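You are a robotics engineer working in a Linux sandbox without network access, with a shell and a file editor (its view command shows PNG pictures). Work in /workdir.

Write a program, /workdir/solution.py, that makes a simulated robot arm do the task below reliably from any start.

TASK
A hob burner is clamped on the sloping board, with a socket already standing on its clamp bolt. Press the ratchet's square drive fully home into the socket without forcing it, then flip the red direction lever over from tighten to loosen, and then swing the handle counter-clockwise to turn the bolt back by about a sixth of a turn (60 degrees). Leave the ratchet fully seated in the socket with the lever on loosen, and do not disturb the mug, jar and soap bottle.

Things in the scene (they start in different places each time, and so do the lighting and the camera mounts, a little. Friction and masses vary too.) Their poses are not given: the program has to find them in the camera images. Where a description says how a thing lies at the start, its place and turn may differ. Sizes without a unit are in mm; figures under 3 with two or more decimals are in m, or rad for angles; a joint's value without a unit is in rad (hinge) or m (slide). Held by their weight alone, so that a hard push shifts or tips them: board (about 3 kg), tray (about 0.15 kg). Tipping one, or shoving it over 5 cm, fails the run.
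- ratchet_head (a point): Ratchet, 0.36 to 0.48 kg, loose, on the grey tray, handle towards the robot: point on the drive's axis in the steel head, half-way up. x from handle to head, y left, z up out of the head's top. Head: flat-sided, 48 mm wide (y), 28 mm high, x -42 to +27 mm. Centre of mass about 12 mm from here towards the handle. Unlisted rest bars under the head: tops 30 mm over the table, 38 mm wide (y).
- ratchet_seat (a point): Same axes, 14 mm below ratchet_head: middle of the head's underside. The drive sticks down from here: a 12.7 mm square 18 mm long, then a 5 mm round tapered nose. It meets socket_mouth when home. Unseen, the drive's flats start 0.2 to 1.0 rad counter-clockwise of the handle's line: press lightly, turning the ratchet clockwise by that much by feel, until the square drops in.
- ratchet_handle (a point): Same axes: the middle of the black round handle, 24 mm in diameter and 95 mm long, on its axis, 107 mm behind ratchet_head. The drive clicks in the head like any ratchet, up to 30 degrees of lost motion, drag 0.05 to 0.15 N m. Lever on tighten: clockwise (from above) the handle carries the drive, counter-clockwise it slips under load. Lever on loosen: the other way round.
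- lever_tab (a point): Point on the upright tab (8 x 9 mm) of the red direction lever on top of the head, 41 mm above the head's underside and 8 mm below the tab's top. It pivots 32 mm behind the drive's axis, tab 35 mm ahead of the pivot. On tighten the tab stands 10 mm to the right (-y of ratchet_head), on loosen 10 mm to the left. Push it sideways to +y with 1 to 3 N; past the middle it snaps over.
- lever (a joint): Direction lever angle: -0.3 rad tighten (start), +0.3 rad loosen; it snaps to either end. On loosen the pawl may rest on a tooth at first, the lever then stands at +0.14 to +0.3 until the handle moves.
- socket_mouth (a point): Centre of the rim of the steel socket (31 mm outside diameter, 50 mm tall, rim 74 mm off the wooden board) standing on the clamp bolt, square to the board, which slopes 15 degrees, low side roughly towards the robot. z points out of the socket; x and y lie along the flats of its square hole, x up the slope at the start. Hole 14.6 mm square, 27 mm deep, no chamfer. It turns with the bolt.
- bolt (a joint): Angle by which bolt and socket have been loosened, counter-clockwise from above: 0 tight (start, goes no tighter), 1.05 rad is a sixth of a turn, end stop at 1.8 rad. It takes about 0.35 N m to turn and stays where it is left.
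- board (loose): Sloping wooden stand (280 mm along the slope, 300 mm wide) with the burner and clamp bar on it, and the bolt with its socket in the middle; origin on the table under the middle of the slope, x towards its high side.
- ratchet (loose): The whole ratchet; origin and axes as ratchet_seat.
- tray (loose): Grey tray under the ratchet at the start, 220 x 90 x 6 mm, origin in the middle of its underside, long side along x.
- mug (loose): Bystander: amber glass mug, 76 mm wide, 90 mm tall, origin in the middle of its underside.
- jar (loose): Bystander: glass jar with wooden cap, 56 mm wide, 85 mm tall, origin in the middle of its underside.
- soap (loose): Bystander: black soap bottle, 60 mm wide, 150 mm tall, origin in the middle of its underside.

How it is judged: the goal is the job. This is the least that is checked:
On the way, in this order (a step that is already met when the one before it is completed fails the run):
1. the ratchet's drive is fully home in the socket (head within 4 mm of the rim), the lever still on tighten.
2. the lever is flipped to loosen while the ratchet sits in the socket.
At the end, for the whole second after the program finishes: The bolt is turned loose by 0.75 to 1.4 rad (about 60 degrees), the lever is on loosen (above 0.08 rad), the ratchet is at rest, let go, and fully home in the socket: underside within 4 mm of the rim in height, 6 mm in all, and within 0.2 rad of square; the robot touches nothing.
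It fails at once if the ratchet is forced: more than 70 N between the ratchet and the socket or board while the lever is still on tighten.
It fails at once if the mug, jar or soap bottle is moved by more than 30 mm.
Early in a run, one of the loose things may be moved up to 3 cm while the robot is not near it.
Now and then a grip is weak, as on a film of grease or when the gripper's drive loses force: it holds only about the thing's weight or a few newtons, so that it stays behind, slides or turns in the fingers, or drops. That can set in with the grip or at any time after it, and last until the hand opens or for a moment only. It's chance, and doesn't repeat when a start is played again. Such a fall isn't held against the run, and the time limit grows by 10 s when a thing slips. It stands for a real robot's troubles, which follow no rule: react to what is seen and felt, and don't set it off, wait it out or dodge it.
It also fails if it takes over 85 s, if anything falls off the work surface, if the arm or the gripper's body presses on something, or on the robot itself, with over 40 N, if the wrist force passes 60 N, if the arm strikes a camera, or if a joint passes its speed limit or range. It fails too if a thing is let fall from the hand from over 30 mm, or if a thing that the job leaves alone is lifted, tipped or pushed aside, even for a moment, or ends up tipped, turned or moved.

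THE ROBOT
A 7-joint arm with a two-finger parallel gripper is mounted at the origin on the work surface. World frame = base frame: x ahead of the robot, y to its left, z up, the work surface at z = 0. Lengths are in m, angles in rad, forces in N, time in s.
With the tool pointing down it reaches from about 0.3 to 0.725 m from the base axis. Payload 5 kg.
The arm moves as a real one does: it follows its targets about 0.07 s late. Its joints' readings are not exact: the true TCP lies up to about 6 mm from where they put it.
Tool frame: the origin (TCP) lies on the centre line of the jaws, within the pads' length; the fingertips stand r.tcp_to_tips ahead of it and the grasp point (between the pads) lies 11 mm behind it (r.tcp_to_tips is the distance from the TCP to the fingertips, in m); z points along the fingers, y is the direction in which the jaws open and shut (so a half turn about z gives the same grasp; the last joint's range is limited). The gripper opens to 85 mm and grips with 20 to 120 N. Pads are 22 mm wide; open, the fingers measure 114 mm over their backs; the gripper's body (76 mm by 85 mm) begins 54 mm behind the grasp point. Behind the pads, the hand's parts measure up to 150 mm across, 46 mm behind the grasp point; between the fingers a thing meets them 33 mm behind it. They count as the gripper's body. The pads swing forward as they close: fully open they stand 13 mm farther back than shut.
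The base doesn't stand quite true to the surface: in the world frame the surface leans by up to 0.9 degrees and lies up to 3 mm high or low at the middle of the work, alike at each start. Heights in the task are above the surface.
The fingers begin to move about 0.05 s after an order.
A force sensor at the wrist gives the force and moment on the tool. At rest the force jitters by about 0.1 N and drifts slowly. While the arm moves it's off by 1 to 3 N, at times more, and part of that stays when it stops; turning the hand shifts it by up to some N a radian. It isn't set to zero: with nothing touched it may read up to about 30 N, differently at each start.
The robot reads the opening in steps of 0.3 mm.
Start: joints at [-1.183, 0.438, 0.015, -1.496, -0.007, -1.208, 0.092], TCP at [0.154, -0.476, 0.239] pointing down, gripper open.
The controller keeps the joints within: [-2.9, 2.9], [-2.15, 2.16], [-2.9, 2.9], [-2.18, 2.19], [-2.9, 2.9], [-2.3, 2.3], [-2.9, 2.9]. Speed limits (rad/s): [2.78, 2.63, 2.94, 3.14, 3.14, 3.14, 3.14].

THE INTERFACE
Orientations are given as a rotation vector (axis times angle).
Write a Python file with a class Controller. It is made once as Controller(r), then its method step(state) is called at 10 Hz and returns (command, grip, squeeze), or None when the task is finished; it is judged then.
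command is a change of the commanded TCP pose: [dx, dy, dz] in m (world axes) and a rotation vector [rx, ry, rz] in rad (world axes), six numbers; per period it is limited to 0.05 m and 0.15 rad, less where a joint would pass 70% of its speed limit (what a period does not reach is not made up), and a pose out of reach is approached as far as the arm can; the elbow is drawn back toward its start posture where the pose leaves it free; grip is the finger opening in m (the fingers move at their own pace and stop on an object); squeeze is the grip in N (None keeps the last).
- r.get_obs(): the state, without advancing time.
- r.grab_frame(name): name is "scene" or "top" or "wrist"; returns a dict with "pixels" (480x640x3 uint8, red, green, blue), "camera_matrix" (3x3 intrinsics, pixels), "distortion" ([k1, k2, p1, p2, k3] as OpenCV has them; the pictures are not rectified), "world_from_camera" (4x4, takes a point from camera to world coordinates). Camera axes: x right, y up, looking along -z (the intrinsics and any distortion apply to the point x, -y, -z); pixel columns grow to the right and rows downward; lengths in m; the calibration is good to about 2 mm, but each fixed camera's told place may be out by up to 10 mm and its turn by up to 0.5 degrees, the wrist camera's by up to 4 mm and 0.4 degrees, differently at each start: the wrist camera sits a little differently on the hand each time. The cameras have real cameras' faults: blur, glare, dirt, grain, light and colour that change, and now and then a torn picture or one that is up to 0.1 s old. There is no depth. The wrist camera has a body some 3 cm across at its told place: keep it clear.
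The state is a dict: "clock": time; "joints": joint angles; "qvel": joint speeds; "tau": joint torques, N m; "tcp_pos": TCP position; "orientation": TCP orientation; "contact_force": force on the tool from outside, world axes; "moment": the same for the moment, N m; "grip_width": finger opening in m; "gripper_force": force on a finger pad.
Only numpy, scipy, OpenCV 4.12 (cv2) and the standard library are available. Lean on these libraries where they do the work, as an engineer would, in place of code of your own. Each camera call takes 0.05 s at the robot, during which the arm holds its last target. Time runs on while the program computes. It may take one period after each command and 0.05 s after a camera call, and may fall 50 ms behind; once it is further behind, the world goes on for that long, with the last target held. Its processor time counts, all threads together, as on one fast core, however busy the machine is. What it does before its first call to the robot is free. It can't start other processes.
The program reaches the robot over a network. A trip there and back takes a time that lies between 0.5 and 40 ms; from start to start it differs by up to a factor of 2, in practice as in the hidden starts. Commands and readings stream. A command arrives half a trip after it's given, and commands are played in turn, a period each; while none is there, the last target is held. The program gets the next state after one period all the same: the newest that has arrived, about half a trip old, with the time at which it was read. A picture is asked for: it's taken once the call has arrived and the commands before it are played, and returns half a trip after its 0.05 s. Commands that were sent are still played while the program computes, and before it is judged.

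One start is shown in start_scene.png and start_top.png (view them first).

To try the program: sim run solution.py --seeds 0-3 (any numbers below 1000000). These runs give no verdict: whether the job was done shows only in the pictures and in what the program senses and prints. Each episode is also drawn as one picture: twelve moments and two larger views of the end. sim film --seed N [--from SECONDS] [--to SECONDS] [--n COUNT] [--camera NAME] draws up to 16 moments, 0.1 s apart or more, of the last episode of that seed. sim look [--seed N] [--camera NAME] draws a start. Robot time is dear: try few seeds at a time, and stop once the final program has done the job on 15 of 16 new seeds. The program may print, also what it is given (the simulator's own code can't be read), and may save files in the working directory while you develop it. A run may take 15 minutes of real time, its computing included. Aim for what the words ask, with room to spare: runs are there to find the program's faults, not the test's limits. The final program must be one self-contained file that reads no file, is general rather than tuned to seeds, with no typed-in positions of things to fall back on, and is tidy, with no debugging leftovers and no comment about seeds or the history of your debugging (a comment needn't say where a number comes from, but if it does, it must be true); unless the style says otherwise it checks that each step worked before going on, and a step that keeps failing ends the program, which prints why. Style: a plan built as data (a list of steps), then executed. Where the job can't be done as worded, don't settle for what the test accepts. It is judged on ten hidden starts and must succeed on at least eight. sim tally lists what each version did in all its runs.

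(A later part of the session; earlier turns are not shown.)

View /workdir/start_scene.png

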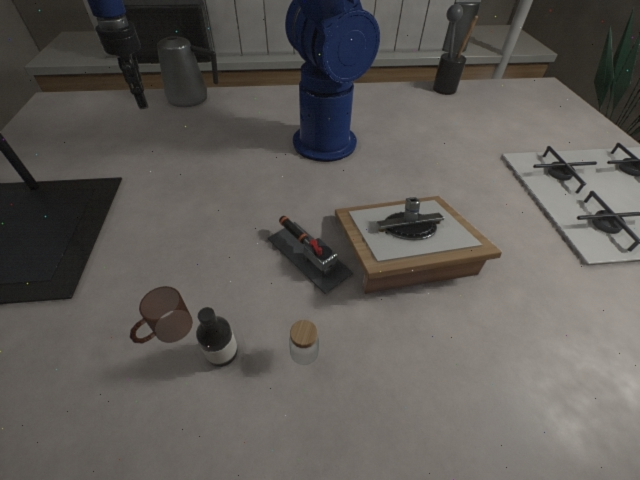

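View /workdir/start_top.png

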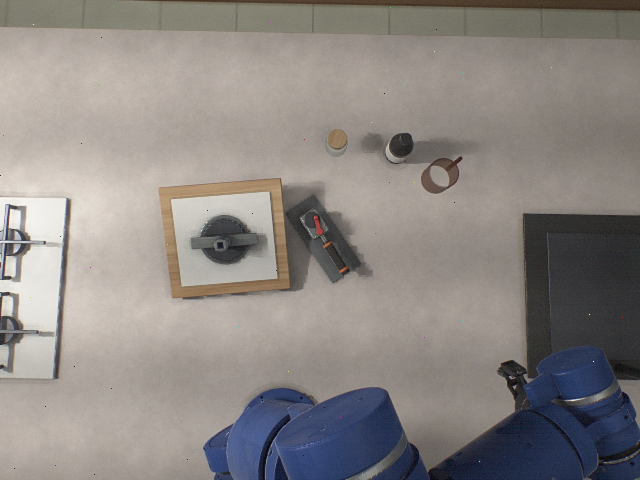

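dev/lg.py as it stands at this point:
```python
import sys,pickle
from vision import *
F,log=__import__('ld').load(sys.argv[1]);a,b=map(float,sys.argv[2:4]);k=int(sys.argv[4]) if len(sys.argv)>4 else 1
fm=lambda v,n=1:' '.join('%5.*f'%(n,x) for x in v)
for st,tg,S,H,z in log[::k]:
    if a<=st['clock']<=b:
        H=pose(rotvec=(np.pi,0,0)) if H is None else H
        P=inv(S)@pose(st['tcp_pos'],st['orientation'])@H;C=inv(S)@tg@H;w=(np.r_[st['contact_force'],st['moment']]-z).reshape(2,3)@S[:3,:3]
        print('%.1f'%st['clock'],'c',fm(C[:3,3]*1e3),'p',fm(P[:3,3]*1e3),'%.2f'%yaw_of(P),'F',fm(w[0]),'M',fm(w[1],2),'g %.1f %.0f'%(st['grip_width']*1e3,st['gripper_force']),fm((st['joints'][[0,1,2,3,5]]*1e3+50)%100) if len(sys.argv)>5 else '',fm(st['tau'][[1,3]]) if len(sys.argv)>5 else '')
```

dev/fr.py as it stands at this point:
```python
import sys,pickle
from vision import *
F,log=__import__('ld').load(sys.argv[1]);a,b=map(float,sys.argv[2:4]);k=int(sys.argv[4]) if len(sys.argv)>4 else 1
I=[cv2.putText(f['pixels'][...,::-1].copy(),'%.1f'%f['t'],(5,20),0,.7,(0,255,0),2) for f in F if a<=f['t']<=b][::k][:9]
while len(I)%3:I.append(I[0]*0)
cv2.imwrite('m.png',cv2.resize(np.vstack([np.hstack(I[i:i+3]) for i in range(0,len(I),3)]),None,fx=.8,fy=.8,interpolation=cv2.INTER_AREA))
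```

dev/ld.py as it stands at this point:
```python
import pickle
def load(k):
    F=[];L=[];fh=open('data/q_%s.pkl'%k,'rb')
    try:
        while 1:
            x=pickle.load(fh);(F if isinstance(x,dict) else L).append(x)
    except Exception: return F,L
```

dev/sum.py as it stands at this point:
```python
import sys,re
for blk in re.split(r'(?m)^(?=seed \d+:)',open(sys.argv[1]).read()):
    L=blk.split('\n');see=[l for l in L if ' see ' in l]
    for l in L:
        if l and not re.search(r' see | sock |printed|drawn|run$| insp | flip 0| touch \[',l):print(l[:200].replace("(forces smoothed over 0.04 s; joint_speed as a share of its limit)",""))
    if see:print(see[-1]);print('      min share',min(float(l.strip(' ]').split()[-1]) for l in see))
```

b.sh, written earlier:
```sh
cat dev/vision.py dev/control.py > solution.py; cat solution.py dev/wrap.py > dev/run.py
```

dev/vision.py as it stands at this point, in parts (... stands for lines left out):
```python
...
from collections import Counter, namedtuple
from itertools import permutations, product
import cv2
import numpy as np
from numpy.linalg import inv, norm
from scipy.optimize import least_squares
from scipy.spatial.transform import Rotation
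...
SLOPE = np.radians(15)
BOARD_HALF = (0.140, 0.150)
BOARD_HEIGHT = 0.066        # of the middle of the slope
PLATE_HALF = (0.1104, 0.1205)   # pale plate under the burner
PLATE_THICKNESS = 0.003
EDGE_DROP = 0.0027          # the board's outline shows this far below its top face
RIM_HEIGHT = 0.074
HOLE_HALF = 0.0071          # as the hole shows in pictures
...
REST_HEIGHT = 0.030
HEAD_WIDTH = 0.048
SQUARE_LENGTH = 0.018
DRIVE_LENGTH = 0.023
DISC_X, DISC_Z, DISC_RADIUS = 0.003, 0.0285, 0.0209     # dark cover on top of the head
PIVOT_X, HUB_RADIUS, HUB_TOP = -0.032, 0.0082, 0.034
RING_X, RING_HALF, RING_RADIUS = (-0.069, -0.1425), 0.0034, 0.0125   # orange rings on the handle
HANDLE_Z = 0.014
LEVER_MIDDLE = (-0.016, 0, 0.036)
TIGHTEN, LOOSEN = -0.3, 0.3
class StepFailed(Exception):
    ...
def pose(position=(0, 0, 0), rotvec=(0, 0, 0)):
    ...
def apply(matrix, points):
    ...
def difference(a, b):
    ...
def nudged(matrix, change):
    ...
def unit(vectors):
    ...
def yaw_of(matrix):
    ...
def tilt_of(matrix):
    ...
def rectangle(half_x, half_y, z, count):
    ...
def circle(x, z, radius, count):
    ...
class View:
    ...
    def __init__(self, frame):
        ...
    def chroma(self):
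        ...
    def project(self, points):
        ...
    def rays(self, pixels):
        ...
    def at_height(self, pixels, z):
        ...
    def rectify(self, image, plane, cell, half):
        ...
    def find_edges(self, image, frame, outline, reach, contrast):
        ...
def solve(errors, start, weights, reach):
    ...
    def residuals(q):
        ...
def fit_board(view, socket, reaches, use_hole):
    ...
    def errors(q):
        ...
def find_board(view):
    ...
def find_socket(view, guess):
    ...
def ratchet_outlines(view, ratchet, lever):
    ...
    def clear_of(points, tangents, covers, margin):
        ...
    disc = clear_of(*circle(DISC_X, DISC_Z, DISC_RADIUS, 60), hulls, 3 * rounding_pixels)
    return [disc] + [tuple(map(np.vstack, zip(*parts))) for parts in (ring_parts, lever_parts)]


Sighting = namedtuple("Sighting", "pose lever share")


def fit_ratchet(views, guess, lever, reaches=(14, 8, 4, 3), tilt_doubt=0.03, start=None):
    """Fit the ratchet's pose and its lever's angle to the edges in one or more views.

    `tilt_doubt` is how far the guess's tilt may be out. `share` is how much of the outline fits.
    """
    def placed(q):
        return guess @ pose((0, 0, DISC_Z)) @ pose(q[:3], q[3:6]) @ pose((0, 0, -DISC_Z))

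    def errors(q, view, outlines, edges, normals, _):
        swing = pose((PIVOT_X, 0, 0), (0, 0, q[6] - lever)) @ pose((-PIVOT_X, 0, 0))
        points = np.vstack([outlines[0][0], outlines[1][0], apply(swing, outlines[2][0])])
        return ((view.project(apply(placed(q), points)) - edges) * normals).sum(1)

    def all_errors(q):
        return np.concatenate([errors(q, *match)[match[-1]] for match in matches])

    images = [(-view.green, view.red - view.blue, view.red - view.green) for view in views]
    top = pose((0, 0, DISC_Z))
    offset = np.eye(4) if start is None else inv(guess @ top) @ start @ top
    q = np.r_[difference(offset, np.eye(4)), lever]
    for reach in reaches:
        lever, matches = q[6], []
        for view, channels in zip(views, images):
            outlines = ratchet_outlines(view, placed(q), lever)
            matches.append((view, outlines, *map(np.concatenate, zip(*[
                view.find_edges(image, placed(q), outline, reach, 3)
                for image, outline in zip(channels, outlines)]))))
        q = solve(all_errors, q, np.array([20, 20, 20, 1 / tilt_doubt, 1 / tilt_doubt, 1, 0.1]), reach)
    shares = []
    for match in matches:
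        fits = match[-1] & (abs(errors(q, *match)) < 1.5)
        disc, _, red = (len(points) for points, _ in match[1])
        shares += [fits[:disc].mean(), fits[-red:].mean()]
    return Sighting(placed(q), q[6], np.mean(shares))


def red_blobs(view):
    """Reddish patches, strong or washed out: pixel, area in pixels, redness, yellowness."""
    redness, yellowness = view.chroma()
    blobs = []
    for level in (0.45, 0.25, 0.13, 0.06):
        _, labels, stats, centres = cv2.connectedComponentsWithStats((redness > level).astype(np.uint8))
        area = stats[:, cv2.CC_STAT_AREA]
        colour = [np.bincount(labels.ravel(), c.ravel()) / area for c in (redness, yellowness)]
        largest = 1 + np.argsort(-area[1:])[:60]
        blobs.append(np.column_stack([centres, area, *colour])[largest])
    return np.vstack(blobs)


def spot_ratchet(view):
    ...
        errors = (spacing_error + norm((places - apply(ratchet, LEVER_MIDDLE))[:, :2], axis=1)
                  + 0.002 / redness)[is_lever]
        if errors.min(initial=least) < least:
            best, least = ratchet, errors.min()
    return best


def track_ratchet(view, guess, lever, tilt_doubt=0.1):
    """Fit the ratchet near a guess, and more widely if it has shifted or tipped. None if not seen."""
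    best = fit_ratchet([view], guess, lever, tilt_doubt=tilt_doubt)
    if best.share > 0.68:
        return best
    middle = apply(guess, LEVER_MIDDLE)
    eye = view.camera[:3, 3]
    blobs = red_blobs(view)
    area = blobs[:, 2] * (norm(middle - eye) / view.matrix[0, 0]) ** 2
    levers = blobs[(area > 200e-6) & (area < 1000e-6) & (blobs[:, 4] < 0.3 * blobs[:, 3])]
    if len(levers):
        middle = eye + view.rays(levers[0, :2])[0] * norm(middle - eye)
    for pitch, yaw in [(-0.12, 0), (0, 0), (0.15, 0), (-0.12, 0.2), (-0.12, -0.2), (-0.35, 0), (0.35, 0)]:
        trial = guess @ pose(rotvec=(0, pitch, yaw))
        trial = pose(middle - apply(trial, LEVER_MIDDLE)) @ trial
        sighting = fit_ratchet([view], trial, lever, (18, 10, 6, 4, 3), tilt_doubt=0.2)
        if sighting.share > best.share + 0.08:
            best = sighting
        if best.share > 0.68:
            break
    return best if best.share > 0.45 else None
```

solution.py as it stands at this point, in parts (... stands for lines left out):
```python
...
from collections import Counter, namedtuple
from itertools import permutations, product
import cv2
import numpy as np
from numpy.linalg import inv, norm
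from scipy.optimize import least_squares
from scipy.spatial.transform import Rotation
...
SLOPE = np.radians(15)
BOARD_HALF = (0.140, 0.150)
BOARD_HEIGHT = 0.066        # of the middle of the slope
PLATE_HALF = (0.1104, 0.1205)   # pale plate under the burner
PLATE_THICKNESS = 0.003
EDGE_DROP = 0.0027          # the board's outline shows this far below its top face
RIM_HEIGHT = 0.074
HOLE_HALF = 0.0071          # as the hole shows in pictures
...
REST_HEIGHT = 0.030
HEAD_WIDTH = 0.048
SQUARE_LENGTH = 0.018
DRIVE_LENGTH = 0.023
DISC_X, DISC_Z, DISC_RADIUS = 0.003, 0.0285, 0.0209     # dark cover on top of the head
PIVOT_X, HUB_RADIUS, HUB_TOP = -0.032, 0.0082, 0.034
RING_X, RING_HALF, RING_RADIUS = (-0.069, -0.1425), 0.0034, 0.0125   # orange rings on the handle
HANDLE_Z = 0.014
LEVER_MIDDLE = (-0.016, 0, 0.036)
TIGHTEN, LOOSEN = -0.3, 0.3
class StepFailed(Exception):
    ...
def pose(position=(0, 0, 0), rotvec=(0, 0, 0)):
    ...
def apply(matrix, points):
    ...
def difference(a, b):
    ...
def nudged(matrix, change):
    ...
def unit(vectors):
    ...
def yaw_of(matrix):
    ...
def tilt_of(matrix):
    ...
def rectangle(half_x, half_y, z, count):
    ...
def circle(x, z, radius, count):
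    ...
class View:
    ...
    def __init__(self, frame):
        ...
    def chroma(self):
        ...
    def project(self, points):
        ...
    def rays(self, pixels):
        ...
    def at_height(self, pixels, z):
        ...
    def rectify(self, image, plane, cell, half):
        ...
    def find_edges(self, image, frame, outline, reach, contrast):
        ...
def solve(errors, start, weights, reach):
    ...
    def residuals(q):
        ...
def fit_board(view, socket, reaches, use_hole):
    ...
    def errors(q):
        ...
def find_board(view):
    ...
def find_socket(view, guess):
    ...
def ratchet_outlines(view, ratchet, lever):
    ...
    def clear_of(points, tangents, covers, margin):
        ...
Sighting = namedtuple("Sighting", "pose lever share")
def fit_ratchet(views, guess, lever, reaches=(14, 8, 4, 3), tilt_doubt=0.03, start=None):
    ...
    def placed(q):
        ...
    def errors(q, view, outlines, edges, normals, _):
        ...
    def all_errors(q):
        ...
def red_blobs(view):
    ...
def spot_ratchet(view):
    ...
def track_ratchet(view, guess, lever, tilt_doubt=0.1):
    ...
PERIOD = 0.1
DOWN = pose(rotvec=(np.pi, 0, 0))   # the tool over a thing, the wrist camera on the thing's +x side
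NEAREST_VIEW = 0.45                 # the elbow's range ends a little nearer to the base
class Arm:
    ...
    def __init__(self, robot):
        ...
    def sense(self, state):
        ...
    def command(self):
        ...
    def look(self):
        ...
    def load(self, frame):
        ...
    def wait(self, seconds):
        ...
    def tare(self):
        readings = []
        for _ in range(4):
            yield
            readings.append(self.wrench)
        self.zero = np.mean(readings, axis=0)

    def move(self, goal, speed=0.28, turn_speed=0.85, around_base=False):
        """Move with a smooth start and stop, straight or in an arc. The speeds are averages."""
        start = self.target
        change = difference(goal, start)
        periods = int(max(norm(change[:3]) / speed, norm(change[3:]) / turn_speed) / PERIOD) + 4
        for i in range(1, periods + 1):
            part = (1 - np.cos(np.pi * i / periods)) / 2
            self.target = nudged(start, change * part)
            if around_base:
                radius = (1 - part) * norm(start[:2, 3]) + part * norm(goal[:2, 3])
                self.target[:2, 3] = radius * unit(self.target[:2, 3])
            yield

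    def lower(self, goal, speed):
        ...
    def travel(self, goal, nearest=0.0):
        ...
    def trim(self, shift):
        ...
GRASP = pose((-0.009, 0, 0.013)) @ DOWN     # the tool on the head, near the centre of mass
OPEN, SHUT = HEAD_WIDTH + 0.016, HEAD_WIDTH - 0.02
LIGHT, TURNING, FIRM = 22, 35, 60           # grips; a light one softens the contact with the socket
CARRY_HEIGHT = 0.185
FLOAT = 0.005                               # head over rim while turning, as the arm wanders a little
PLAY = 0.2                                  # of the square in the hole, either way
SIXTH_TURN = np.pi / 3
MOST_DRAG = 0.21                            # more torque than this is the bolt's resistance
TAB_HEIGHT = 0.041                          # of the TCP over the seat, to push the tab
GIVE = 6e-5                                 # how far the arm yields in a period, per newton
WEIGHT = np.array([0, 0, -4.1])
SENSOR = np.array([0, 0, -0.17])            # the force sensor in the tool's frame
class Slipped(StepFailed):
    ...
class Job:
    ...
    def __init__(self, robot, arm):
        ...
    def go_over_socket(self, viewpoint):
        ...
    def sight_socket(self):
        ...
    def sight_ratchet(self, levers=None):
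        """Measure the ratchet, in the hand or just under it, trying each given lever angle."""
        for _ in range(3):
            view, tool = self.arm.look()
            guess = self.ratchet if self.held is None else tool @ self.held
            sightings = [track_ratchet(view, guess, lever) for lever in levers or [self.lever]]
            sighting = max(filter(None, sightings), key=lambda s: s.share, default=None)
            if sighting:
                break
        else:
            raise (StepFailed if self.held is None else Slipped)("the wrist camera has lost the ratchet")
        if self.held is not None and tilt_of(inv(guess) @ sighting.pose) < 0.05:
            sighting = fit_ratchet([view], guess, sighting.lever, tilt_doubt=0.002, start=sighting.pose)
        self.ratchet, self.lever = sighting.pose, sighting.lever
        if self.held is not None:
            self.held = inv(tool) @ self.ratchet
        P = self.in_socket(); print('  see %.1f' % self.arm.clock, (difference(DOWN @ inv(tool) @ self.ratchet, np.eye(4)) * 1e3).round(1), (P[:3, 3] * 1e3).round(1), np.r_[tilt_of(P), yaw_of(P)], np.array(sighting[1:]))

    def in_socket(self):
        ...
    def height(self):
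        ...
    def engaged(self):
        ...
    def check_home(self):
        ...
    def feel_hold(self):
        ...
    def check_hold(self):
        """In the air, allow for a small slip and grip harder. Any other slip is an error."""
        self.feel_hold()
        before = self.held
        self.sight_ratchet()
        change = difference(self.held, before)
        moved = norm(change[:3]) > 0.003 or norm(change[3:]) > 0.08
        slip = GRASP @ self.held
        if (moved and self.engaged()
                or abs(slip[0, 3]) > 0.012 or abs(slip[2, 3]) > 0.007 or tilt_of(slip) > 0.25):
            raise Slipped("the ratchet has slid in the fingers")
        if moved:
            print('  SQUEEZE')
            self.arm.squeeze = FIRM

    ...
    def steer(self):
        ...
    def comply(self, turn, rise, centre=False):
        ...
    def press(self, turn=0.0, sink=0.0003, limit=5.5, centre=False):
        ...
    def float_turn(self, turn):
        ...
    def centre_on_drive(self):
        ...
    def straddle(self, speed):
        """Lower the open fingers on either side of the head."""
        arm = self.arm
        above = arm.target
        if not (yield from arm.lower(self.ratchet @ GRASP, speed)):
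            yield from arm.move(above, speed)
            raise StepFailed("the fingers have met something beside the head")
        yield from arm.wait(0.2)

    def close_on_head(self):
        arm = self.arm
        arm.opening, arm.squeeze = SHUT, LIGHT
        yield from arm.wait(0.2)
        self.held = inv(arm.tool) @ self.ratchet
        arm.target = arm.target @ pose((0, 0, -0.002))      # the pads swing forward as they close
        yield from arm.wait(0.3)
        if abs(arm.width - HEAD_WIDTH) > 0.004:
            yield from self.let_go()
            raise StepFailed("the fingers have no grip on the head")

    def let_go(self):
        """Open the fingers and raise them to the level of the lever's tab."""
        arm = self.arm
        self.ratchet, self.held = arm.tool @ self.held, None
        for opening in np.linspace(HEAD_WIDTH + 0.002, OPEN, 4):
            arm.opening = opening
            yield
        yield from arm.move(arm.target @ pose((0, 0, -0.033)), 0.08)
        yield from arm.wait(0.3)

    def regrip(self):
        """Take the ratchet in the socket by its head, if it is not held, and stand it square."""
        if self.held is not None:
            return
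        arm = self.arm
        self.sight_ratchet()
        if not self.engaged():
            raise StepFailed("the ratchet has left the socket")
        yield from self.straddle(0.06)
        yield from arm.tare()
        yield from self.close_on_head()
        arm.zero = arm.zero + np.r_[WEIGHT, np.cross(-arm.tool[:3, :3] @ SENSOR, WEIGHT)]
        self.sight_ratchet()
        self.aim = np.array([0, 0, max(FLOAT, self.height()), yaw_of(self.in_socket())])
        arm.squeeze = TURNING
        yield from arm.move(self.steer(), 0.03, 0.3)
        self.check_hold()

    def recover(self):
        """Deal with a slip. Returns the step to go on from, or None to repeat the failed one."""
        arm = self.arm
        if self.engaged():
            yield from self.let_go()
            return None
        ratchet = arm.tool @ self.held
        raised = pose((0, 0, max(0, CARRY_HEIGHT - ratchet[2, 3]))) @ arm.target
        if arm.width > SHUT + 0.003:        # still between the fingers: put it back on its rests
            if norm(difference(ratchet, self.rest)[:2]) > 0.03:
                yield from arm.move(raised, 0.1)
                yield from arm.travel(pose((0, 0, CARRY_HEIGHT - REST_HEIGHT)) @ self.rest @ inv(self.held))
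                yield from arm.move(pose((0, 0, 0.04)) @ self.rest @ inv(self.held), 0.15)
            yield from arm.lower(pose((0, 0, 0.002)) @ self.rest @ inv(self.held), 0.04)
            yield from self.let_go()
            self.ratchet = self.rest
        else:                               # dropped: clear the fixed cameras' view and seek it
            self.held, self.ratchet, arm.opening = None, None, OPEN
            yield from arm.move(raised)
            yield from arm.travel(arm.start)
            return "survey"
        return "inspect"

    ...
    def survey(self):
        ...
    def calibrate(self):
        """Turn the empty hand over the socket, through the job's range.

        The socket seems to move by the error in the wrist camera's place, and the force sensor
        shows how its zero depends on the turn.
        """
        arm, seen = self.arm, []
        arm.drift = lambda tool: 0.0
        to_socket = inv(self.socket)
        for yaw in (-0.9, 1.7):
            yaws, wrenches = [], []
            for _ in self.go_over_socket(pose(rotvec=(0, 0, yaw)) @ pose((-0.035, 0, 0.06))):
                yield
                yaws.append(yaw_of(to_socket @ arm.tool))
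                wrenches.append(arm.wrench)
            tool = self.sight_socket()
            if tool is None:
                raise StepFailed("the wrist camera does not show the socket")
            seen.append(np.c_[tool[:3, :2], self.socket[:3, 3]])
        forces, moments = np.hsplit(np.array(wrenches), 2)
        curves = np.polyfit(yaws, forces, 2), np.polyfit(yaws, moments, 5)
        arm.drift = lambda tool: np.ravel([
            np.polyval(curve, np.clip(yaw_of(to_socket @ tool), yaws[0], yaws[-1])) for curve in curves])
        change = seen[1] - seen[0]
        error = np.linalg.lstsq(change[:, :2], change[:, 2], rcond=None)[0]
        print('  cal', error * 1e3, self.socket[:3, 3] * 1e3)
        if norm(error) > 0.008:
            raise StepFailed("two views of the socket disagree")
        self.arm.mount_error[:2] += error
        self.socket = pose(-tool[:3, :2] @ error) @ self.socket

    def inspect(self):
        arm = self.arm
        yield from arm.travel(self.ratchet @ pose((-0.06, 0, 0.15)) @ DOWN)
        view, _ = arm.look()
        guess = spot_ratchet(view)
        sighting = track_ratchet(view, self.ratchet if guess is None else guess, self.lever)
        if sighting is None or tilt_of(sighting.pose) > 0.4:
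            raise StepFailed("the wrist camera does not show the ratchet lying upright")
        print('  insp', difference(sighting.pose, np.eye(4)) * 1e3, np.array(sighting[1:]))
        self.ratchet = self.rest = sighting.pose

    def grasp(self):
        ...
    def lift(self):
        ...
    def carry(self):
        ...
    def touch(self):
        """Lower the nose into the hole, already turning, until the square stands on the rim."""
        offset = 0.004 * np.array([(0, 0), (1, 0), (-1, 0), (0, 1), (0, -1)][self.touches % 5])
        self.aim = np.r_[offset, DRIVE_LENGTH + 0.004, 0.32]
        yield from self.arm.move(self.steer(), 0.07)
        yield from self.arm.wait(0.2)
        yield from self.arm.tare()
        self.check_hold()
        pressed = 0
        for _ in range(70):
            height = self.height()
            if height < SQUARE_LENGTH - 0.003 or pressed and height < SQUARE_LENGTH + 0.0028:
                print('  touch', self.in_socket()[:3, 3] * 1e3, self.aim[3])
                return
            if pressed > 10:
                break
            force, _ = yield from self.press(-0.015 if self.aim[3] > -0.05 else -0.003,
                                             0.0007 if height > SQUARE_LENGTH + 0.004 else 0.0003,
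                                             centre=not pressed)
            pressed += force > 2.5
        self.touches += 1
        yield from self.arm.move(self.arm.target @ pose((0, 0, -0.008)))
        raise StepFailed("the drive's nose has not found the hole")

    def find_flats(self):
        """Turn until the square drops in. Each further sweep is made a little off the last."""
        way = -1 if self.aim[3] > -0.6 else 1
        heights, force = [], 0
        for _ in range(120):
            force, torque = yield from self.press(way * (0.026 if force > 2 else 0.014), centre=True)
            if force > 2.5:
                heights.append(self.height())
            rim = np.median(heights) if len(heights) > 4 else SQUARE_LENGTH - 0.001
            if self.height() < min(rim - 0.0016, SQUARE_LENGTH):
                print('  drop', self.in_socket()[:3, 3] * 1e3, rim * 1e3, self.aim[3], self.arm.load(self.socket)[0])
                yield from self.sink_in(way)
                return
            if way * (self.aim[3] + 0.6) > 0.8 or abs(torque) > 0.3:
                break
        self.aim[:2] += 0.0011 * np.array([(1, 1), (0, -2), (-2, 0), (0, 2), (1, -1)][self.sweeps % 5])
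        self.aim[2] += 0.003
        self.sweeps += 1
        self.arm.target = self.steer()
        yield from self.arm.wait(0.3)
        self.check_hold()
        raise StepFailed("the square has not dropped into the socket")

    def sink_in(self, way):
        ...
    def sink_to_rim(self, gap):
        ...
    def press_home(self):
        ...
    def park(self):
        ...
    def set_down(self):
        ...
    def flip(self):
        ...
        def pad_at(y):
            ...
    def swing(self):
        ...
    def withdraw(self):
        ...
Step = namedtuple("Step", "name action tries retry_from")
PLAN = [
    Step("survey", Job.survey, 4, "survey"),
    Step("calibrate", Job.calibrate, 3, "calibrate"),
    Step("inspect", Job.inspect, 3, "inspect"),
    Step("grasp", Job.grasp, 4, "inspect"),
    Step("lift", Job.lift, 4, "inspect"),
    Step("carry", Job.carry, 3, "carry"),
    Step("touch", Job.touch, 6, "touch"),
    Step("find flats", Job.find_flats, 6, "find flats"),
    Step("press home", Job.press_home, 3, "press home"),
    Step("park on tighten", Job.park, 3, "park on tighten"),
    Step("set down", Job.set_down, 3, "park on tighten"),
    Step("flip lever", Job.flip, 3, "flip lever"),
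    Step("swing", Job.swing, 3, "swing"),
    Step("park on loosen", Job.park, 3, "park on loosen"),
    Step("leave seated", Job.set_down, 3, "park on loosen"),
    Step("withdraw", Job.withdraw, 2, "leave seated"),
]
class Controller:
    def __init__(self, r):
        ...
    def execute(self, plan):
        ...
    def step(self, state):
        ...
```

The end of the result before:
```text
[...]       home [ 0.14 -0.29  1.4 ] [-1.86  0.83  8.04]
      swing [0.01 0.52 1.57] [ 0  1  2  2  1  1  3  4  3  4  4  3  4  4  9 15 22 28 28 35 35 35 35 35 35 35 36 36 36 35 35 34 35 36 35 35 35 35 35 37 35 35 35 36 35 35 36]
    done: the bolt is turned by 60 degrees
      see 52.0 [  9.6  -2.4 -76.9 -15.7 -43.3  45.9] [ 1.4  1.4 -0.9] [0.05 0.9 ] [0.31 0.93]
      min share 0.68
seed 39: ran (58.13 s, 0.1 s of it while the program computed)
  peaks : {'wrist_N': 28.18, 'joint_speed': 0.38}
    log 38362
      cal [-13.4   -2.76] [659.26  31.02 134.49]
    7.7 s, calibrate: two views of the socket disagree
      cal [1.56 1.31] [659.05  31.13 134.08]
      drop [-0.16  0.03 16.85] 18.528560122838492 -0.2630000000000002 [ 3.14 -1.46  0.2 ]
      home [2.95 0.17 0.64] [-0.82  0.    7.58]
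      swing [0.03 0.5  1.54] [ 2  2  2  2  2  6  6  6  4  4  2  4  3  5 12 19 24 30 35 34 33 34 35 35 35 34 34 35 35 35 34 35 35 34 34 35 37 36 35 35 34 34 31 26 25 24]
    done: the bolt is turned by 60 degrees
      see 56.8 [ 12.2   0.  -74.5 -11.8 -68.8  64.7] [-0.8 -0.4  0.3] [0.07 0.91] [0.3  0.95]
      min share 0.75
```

```bash
cd /workdir; wc -l solution.py; grep -A12 "log 40491" o.txt | cut -c1-150; python3 dev/lg.py 40491 19.5 28 2; python3 dev/lg.py 37739 21.6 22.5 2; python3 dev/fr.py 40491 19 30
```

View /workdir/m.png

```text
985 solution.py
    log 40491
      sock [  9.44 -23.56  -2.05   5.35   5.97   7.55]
      sock [-4.74 -5.43 -1.63 -2.18 10.   -0.11]
      cal [-2.15 -3.15] [562.91  94.53 133.79]
      insp [ 462.4  -378.04   24.21   16.53   12.94 -284.09] [-0.3   0.99]
      see 12.0 [  8.2   1.4 -58.5   8.7  -3.    4.7] [ -44.  -485.4 -101.9] [ 0.25 -0.11] [-0.3   0.86]
      see 14.3 [ 10.   -0.8 -12.4  -0.6  -0.2  -1.7] [ -40.4 -487.   -87.4] [ 0.25 -0.11] [-0.3   0.86]
      see 15.5 [ 10.   -0.9 -12.3  -0.3   0.2  -7.2] [  -3.3 -487.8   54. ] [ 0.25 -0.11] [-0.29  0.81]
      see 18.0 [  8.   -0.1 -14.3  42.8  26.5 -22.5] [-42.7 -23.6  37.2] [ 0.05 -0.02] [-0.28  0.79]
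      sock [-0.33  0.15  0.45  3.68 -5.23  2.04]
      see 19.8 [  7.9   0.2 -14.6  42.9  26.  -10.1] [ 0.7  1.7 25.7] [0.   0.33] [-0.29  0.71]
      touch [ 0.    0.21 16.52] -0.04000000000000015
      drop [ 0.55 -2.09 14.57] 16.60412691196273 -1.0760000000000007 [ 2.68 -1.29  1.22]
19.7 c  -0.0  -0.0  27.0 p   1.2   1.2  26.0 0.32 F  -2.2 -10.2  -8.9 M  0.25  0.04  0.29 g 47.7 23  
19.9 c  -0.0  -0.0  25.6 p   0.2   2.7  25.7 0.33 F  -0.3  -0.5  -0.1 M  0.01  0.02  0.01 g 47.7 23  
20.1 c  -0.0  -0.0  24.2 p   0.6   1.3  24.8 0.29 F  -0.5   0.3  -0.6 M -0.01 -0.01  0.00 g 47.7 23  
20.3 c  -0.0   0.0  22.8 p  -0.5   1.0  23.0 0.26 F  -0.2   0.5  -0.6 M  0.01  0.01 -0.00 g 47.7 23  
20.5 c  -0.0  -0.0  21.8 p  -0.3   0.7  21.8 0.23 F   0.1  -0.1   0.3 M  0.01 -0.00  0.00 g 47.7 23  
20.7 c   0.0  -0.0  21.2 p  -0.2   0.5  20.7 0.20 F   0.2  -0.3  -0.6 M -0.00  0.01  0.00 g 47.7 23  
20.9 c  -0.0  -0.0  20.6 p   0.4   0.9  20.3 0.17 F  -0.5  -0.1  -0.4 M  0.01  0.00  0.01 g 47.7 23  
21.1 c  -0.0   0.0  20.0 p   0.6   0.9  19.7 0.14 F  -0.7   0.2   0.2 M  0.00 -0.00  0.00 g 47.7 23  
21.3 c   0.0   0.0  19.4 p   0.9   1.0  19.1 0.11 F  -0.2  -0.2   0.5 M  0.01 -0.01  0.00 g 47.7 23  
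21.5 c  -0.0  -0.0  18.8 p   0.6   0.7  18.5 0.08 F   0.2   0.2  -0.6 M -0.01  0.00 -0.00 g 47.7 23  
21.7 c  -0.0  -0.0  18.2 p   0.1   0.3  17.9 0.05 F  -0.2  -0.1  -1.0 M  0.02 -0.01  0.00 g 47.7 23  
21.9 c   0.0  -0.0  17.6 p  -0.0   0.2  17.3 0.02 F  -0.6  -0.4  -0.6 M  0.01 -0.01 -0.00 g 47.7 23  
22.1 c  -0.0  -0.0  17.1 p  -0.1   0.1  16.7 -0.01 F  -0.8   0.3   2.3 M  0.09  0.07  0.01 g 47.7 24  
22.3 c  -0.0  -0.0  17.2 p   0.1   0.2  16.4 -0.04 F  -1.6   1.0   8.1 M  0.17  0.17  0.01 g 47.7 24  
22.5 c  -0.0  -0.0  17.2 p   0.1   0.2  16.5 -0.09 F  -0.9   1.3   4.6 M  0.25  0.01  0.03 g 47.7 24  
22.7 c  -0.0  -0.0  17.4 p   0.1   0.1  16.5 -0.14 F  -0.5   2.1   7.2 M  0.37 -0.11  0.04 g 47.7 24  
22.9 c   0.0  -0.0  17.4 p   0.0   0.1  16.6 -0.19 F   0.2   2.0   5.0 M  0.43 -0.24  0.04 g 47.7 24  
23.1 c   0.0  -0.0  17.4 p  -0.0   0.0  16.6 -0.24 F   0.6   2.5   6.0 M  0.53 -0.28  0.06 g 47.7 24  
23.3 c   0.0   0.0  17.5 p  -0.0   0.0  16.6 -0.29 F   0.3   2.4   5.8 M  0.61 -0.32  0.06 g 47.7 24  
23.5 c  -0.0  -0.0  17.4 p  -0.1   0.0  16.6 -0.35 F   0.1   3.8   5.2 M  0.69 -0.33  0.07 g 47.7 24  
23.7 c  -0.0   0.0  17.5 p  -0.0   0.0  16.6 -0.40 F   0.6   4.4   5.6 M  0.77 -0.35  0.06 g 47.7 24  
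23.9 c   0.0   0.1  17.4 p  -0.1   0.0  16.6 -0.45 F   0.6   4.7   5.5 M  0.83 -0.38  0.06 g 47.7 24  
24.1 c   0.0   0.1  17.5 p  -0.0   0.0  16.6 -0.50 F   0.8   4.6   6.0 M  0.86 -0.39  0.07 g 47.7 24  
24.3 c  -0.0   0.2  17.5 p  -0.1   0.1  16.6 -0.55 F   1.7   3.9   5.6 M  0.88 -0.41  0.08 g 47.7 24  
24.5 c  -0.0   0.2  17.5 p  -0.1   0.1  16.6 -0.61 F   1.0   4.0   5.3 M  0.89 -0.38  0.07 g 47.7 24  
24.7 c  -0.0   0.2  17.5 p  -0.1   0.1  16.6 -0.66 F   1.4   4.2   5.3 M  0.88 -0.41  0.06 g 47.7 24  
24.9 c  -0.0   0.3  17.5 p  -0.0   0.1  16.6 -0.71 F   1.3   4.6   5.6 M  0.83 -0.42  0.06 g 47.7 24  
25.1 c  -0.0   0.3  17.4 p  -0.2   0.2  16.6 -0.76 F   0.9   3.8   4.6 M  0.68 -0.40  0.05 g 47.7 24  
25.3 c  -0.0   0.3  17.3 p  -0.4   0.5  16.6 -0.81 F   0.8   1.7   4.7 M  0.39 -0.34  0.04 g 47.7 24  
25.5 c  -0.0   0.3  17.1 p  -0.7   0.9  16.5 -0.86 F   1.2  -0.1   3.7 M -0.04 -0.30  0.03 g 47.7 24  
25.7 c  -0.0   0.3  16.7 p  -0.7   1.6  16.3 -0.91 F  -0.4   0.1   2.4 M  0.07 -0.24  0.03 g 47.7 24  
25.9 c   0.0   0.5  16.1 p   0.4   0.7  15.8 -0.97 F  -0.8   7.2   0.5 M  1.68 -0.03  0.02 g 47.7 24  
26.1 c   0.0   0.8  15.5 p   0.9  -1.6  15.7 -1.00 F  -0.4   7.0   0.4 M  1.53 -0.07  0.03 g 47.7 24  
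26.3 c  -0.0   1.2  14.9 p   1.1  -3.3  15.6 -1.03 F  -1.0   6.3   0.2 M  1.48  0.00  0.03 g 47.7 24  
26.5 c  -0.0   1.2  14.3 p   0.8  -2.7  15.1 -1.06 F   1.1   1.8   0.7 M  0.42 -0.38  0.06 g 47.7 24  
26.7 c   0.2   1.1  12.7 p   0.2  -1.6  13.5 -1.08 F   6.0  -4.9   2.2 M -1.08 -1.41  0.17 g 47.7 24  
26.9 c   0.6   0.8  11.2 p   0.4  -1.7  12.0 -1.10 F   5.2  -3.8   2.4 M -0.78 -1.37  0.17 g 47.7 24  
27.2 c  -2.8   8.4  25.7 p  -3.1   6.0  24.9 -1.11 F  -0.6  -0.7   0.9 M -0.21  0.07  0.05 g 49.6 2  
27.4 c  -2.8   8.4  25.7 p  -3.1   8.2  23.9 -1.11 F  -0.2  -0.4   2.6 M -0.06 -0.21  0.04 g 58.1 0  
27.6 c  -2.6   8.6  30.5 p  -4.1   8.0  22.6 -1.10 F   0.1  -0.5   3.2 M  0.01 -0.22  0.00 g 64.0 0  
27.8 c  -2.3   9.1  42.1 p  -1.8   9.1  28.8 -1.11 F   0.3   0.9   3.5 M -0.00 -0.26  0.02 g 64.0 0  
28.0 c  -2.0   9.6  53.8 p  -3.7   7.5  41.8 -1.11 F   0.9   0.4   3.1 M  0.01 -0.27  0.01 g 64.0 0  
21.8 c  -8.5 -491.0 -107.3 p -12.4 -490.9 -111.7 -0.23 F   0.8   0.3  -2.8 M -0.24 -0.16  0.11 g 47.7 24  
21.9 c  -7.1 -491.0 -101.9 p -10.5 -491.2 -109.2 -0.23 F  -1.2   1.8  -4.4 M -0.03  0.02  0.04 g 47.4 23  
22.1 c  -5.7 -491.1 -96.4 p  -9.4 -491.0 -102.1 -0.23 F  -0.1   1.2  -4.9 M -0.03 -0.10  0.04 g 47.4 23  
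22.4 c  -9.4 -491.8 -111.5 p -12.1 -491.8 -112.4 -0.23 F   0.1   0.9  -3.1 M -0.14 -0.06  0.07 g 46.8 23
```

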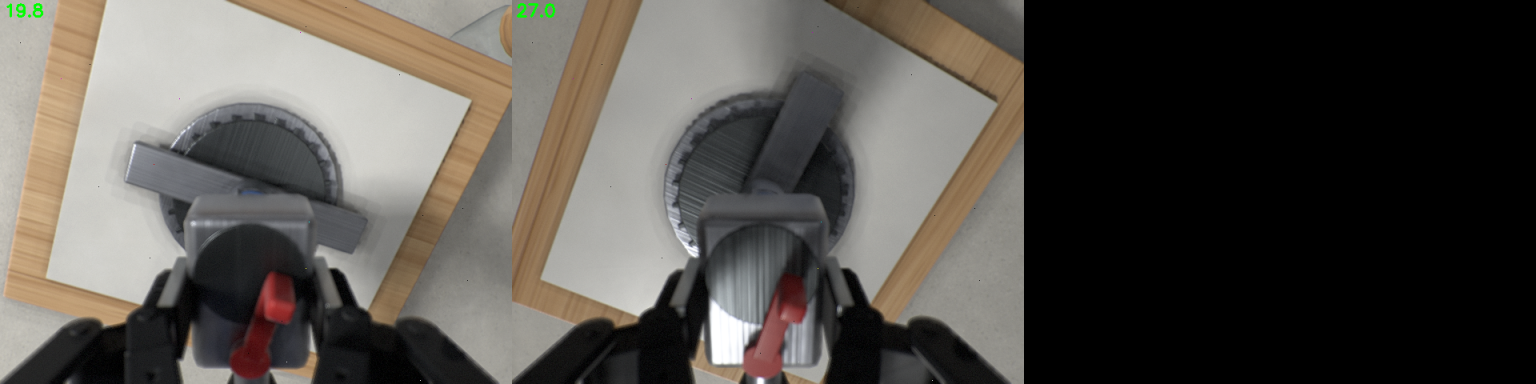

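```bash
cd /workdir; python3 - <<'E'
def rep(a,b,new):
    global s
    i=s.index(a);j=s.index(b,i);s=s[:i]+new+s[j:]
def sub(a,b):
    global s
    assert a in s,a
    s=s.replace(a,b)
s=open('dev/vision.py').read()
rep("def fit_ratchet","def red_blobs",'''def fit_ratchet(view, guess, lever, doubt=(0.1, 0.1), reaches=(14, 8, 4, 3)):
    """Fit the ratchet's pose and its lever's angle to the edges in a view.

    `doubt` is how far the guess's roll and pitch may be out. `share` is how much of the outline fits.
    """
    def placed(q):
        return guess @ pose((0, 0, DISC_Z)) @ pose(q[:3], q[3:6]) @ pose((0, 0, -DISC_Z))

    def errors(q):
        swing = pose((PIVOT_X, 0, 0), (0, 0, q[6] - lever)) @ pose((-PIVOT_X, 0, 0))
        points = np.vstack([disc, rings, apply(swing, red)])
        return ((view.project(apply(placed(q), points)) - edges) * normals).sum(1)

    images = -view.green, view.red - view.blue, view.red - view.green
    weights = np.array([20, 20, 20, 1 / doubt[0], 1 / doubt[1], 1, 0.1])
    q = np.r_[np.zeros(6), lever]
    for reach in reaches:
        lever = q[6]
        outlines = ratchet_outlines(view, placed(q), lever)
        disc, rings, red = (points for points, _ in outlines)
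        edges, normals, found = map(np.concatenate, zip(*[
            view.find_edges(image, placed(q), outline, reach, 3)
            for image, outline in zip(images, outlines)]))
        q = solve(lambda q: errors(q)[found], q, weights, reach)
    fits = found & (abs(errors(q)) < 1.5)
    return Sighting(placed(q), q[6], (fits[:len(disc)].mean() + fits[-len(red):].mean()) / 2)


''')
sub("def track_ratchet(view, guess, lever, tilt_doubt=0.1)","def track_ratchet(view, guess, lever)")
sub("fit_ratchet([view], guess, lever, tilt_doubt=tilt_doubt)","fit_ratchet(view, guess, lever)")
sub("fit_ratchet([view], trial, lever, (18, 10, 6, 4, 3), tilt_doubt=0.2)","fit_ratchet(view, trial, lever, reaches=(18, 10, 6, 4, 3))")
s+='''
def fit_in_jaws(view, jaws, sighting, last):
    """Refine a sighting of the ratchet held in jaws that close along the y axis of `jaws`.

    It cannot roll there, and it keeps the pitch of its `last` pose unless that has clearly changed.
    """
    def pitch_of(ratchet):
        x, _, z = jaws[:3, :3].T @ ratchet[:3, 0]
        return np.arctan2(-z, x)

    def refit(pitch, doubt):
        guess = jaws @ pose(rotvec=(0, pitch, 0))
        guess = pose(apply(sighting.pose, (0, 0, DISC_Z)) - apply(guess, (0, 0, DISC_Z))) @ guess
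        return fit_ratchet(view, guess, sighting.lever, (0.001, doubt), (5, 3))

    sighting = refit(pitch_of(sighting.pose), 0.1)
    if abs(pitch_of(sighting.pose) - pitch_of(last)) < 0.06:
        sighting = refit(pitch_of(last), 0.001)
    return sighting

'''
open('dev/vision.py','w').write(s)
s=open('dev/control.py').read()
rep("        if self.held is not None and tilt_of","        P = self.in_socket(); print",'''        if self.held is not None:
            sighting = fit_in_jaws(view, tool @ DOWN, sighting, guess)
            self.held = inv(tool) @ sighting.pose
        self.ratchet, self.lever = sighting.pose, sighting.lever
''')
sub("if (moved and self.engaged()\n","if (moved and self.engaged() and self.height() < SQUARE_LENGTH / 2\n")
sub("In the air, allow for a small slip and grip harder. Any other slip is an error.","Allow for a small slip and grip harder, unless the ratchet can safely be gripped anew.")
sub('''        offset = 0.004 * np''','''        if self.engaged():
            return
        offset = 0.004 * np''')
sub('''        way = -1 if self.aim[3] > -0.6''','''        if self.engaged():
            return
        way = -1 if self.aim[3] > -0.6''')
rep("        arm, seen = self.arm, []","    def inspect",'''        arm = self.arm
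        to_socket = inv(self.socket)
        yaws, wrenches, axes, places = [], [], [], []
        for leg, yaw in enumerate((-0.9, 0.4, 1.7, 0.4, -0.9)):
            for _ in self.go_over_socket(pose(rotvec=(0, 0, yaw)) @ pose((-0.035, 0, 0.06))):
                yield
                if leg in (1, 2):
                    yaws.append(yaw_of(to_socket @ arm.tool))
                    wrenches.append(arm.wrench)
            tool = self.sight_socket()
            if tool is None:
                raise StepFailed("the wrist camera does not show the socket")
            axes.append(np.c_[(to_socket @ tool)[:2, :2], np.eye(2)])
            places.append((to_socket @ self.socket)[:2, 3])
            if leg >= 2:    # the last three views agree unless the board has moved meanwhile
                fit, misfit, *_ = np.linalg.lstsq(np.vstack(axes[-3:]), np.ravel(places[-3:]))
                print('  cal', fit * 1e3, np.sqrt(misfit) * 1e3, self.socket[:3, 3] * 1e3)
                if np.sqrt(misfit.sum()) < 0.002 and norm(fit[:2]) < 0.007:
                    break
        else:
            raise StepFailed("the views of the socket disagree")
        arm.mount_error[:2] = fit[:2]
        self.socket = pose(-tool[:3, :2] @ fit[:2]) @ self.socket
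        forces, moments = np.hsplit(np.array(wrenches), 2)
        curves = np.polyfit(yaws, forces, 2), np.polyfit(yaws, moments, 5)
        arm.drift = lambda tool: np.ravel([
            np.polyval(curve, np.clip(yaw_of(to_socket @ tool), yaws[0], yaws[-1])) for curve in curves])

''')
sub("turn_speed=0.85","turn_speed=0.95")
open('dev/control.py','w').write(s)
E
sh dev/b.sh; cat > dev/t12.py <<'E'
import ld,glob
from vision import *
np.set_printoptions(precision=1,suppress=True,linewidth=200)
DOWN=pose(rotvec=(np.pi,0,0))
for p in sorted(glob.glob('data/q_*')):
    F,L=ld.load(p[7:12]);o=[]
    for f in F:
        if f['name']!='wrist' or not f['ctx'] or f['ctx'][2] is None or f['ctx'][3]>0:continue
        S,R,H,lv,m,e=f['ctx'];tool=f['world_from_camera']@inv(m);v=View({**f,'world_from_camera':tool@pose(-e)@m})
        s=track_ratchet(v,tool@H,lv);a=fit_in_jaws(v,tool@DOWN,s,tool@H@pose(rotvec=(0,1,0)));b=fit_in_jaws(v,tool@DOWN,s,tool@DOWN)
        o.append(np.r_[difference(inv(tool@DOWN)@b.pose,np.eye(4))[:3]*1e3,difference(inv(tool@DOWN)@a.pose,np.eye(4))[4]*1e3,s.share*100])
    o=np.array(o);o=o[o[:,2]>-20];print(p,len(o),np.median(o,0),np.ptp(o,axis=0),abs(o[:,3]).max().round())
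E
python3 dev/t12.py; sim run dev/run.py --seeds 100-105 > o.txt; python3 dev/sum.py o.txt | cut -c1-140
```

```text
data/q_36938.pkl 8 [  9.6  -0.5 -12.5   8.5  84.5] [ 0.5  0.2  1.  19.7 11.8] 18.0
data/q_37259.pkl 8 [10.1 -0.1 -9.  14.7 75.9] [ 0.7  0.3  1.1 13.9 19.5] 21.0
data/q_37572.pkl 8 [ 10.4  -0.3 -13.8  -0.9  89.1] [ 0.3  0.3  0.5 11.9 14.3] 7.0
data/q_37739.pkl 8 [  8.5  -0.8 -14.2   5.8  85.1] [ 0.5  0.3  0.6 13.3 20.9] 13.0
data/q_38067.pkl 7 [  9.4  -0.4 -14.1   1.5  75.5] [ 0.4  0.2  0.7 17.3 11.9] 16.0
data/q_38362.pkl 8 [  9.5  -0.8 -12.9   2.2  87.6] [ 0.2  0.2  0.3 16.9 17.4] 9.0
data/q_38514.pkl 8 [ 11.5  -0.5 -10.9  -6.1  84.5] [ 0.5  0.2  0.7 19.2 11.2] 13.0
data/q_39828.pkl 8 [  9.7  -0.6 -12.9  -2.1  86. ] [0.3 0.4 0.5 7.2 7.4] 4.0
data/q_39957.pkl 7 [  9.4  -0.2 -11.   -1.   77.6] [ 0.2  0.3  0.4 22.4 15.4] 12.0
data/q_40202.pkl 8 [ 10.1  -0.2 -11.8  -0.1  86.2] [ 0.4  0.1  0.4 19.7  7.2] 17.0
data/q_40491.pkl 6 [  9.8  -1.  -12.5  12.2  79.8] [ 0.5  0.5  0.8 41.5 12.8] 36.0
data/q_40533.pkl 8 [  9.9  -0.4 -11.9  -1.4  75.4] [ 0.6  0.3  1.3 28.4  9.3] 20.0
seed 100: ran (52.49 s, 0.11 s of it while the program computed)
  peaks : {'wrist_N': 30.05, 'joint_speed': 0.37}
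    log 39497
      cal [-2.17 -0.25 21.13 23.77] [0.2] [597.57 288.21 138.37]
      drop [-0.32 -0.45 16.61] 18.465717961395548 -0.3750000000000002 [ 1.99 -0.04  0.52]
      home [ 1.66 -0.21  0.75] [-1.35  0.09  7.39]
      swing [0.01 0.51 1.57] [-2  0  0  0  0  1  4  3  3  2  1  1  2  1  5 13 20 25 31 33 33 32 32 33 32 32 32 34 32 32 34 34 32 33 32 33 33
    done: the bolt is turned by 61 degrees
      see 51.1 [ 11.5  -0.3 -76.9 -10.5 -59.   52.1] [ 0.5  0.7 -0.6] [0.06 0.91] [0.31 0.86]
      min share 0.64
seed 101: ran (50.07 s, 0.44 s of it while the program computed)
  peaks : {'wrist_N': 34.28, 'joint_speed': 0.38}
    log 38036
      cal [ -1.41   0.1  -20.52  -1.49] [0.42] [599.57 250.5  138.71]
      drop [ 0.01  0.23 15.34] 16.999999999999996 -0.14000000000000015 [ 0.19 -0.72  0.06]
      home [-0.12 -0.18  1.02] [-0.38 -0.7   7.86]
      swing [0.01 0.48 1.52] [ 5  5  7  6  7 10 10  9  8  8 10 10  9  7 14 19 26 33 39 39 39 39 39 40 39 38 39 39 39 39 39 39 38 40 39 40 40
    done: the bolt is turned by 60 degrees
      see 48.7 [ 11.4  -0.9 -74.8  -5.6 -51.4  45.1] [ 0.1 -0.1 -0.1] [0.06 0.9 ] [0.31 0.93]
      min share 0.71
seed 102: ran (50.04 s, 0.11 s of it while the program computed)
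  peaks : {'wrist_N': 34.24, 'joint_speed': 0.38}
    log 37904
      cal [  1.74  -0.49 -26.09 -21.36] [0.36] [587.59 261.96 134.15]
      drop [-0.13 -0.03 16.54] 18.33069636002787 -0.14800000000000016 [ 2.82 -0.02  0.67]
      home [-0.01 -0.55  1.26] [-1.8  -0.79 14.42]
      swing [-0.01  0.49  1.54] [ 2  2  4  4  4  2  2  3  1  4  4  6  5  5  7 12 19 27 32 35 35 35 35 35 35 34 35 33 34 32 34 34 35 34 36 36
    done: the bolt is turned by 60 degrees
      see 48.7 [ 10.9  -1.6 -74.3 -13.4 -64.6  37.3] [ 0.4 -0.3  0. ] [0.07 0.89] [0.31 0.95]
      min share 0.71
seed 103: ran (54.19 s, 0.17 s of it while the program computed)
  peaks : {'wrist_N': 24.14, 'joint_speed': 0.41}
    log 38697
      cal [ -1.28   1.71 -16.98 -30.42] [0.09] [546.84 159.31 137.28]
      drop [-0.62 -0.45 16.71] 18.34183023667162 -0.8420000000000006 [4.29 2.43 1.6 ]
      home [1.37 0.27 0.52] [3.86 0.72 7.71]
      swing [-0.01  0.51  1.56] [ 0  3  3  6  4  0  5  4  3  4  3  5  4  5  9 15 21 28 32 35 35 36 36 36 34 34 34 34 35 35 35 35 35 34 36 36
    done: the bolt is turned by 60 degrees
      see 52.8 [ 10.8  -0.8 -74.3 -23.6 -47.6  17.9] [ 1.2 -0.6  1.1] [0.06 0.87] [0.3  0.91]
      min share 0.69
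seed 104: ran (52.43 s, 0.15 s of it while the program computed)
  peaks : {'wrist_N': 35.85, 'joint_speed': 0.39}
    log 40000
      cal [ -1.4   -1.    -3.35 -23.79] [0.29] [539.89 220.62 138.66]
      drop [-0.38 -0.64 17.25] 18.94252032739189 -0.7600000000000006 [4.43 0.32 0.62]
      home [ 0.25 -0.    1.25] [-1.69  0.3  12.75]
      swing [0.01 0.48 1.53] [ 0  1  1  1  0  1  0  7  6  6  6  5  5  6 12 19 26 32 37 37 37 37 36 35 35 35 36 35 35 34 34 33 34 33 33 35 34
    done: the bolt is turned by 60 degrees
      see 51.1 [ 10.1  -0.6 -74.7 -15.2 -55.2  56.6] [0.3 0.7 0.1] [0.06 0.91] [0.31 0.91]
      min share 0.71
seed 105: ran (51.81 s, 0.1 s of it while the program computed)
  peaks : {'wrist_N': 34.81, 'joint_speed': 0.38}
    log 37524
      cal [ 1.07  3.15 -0.35  4.1 ] [0.39] [642.08 268.12 138.6 ]
      drop [-0.34  0.15 16.74] 18.587597188446324 -0.3710000000000002 [ 4.03 -0.34  0.8 ]
      home [ 1.74 -0.36  1.1 ] [-2.04 -0.23 10.  ]
      swing [0.04 0.51 1.56] [ 0  1  3  3  2  2  4  4  4  4  4  6  4  8 14 21 27 33 35 35 35 35 35 36 35 36 35 35 35 35 35 36 35 35 35 37 37
    done: the bolt is turned by 60 degrees
      see 50.4 [ 11.6  -0.5 -76.1  -1.3 -62.3  49.4] [ 0.1  0.7 -0.1] [0.07 0.89] [0.31 0.89]
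      min share 0.73
```

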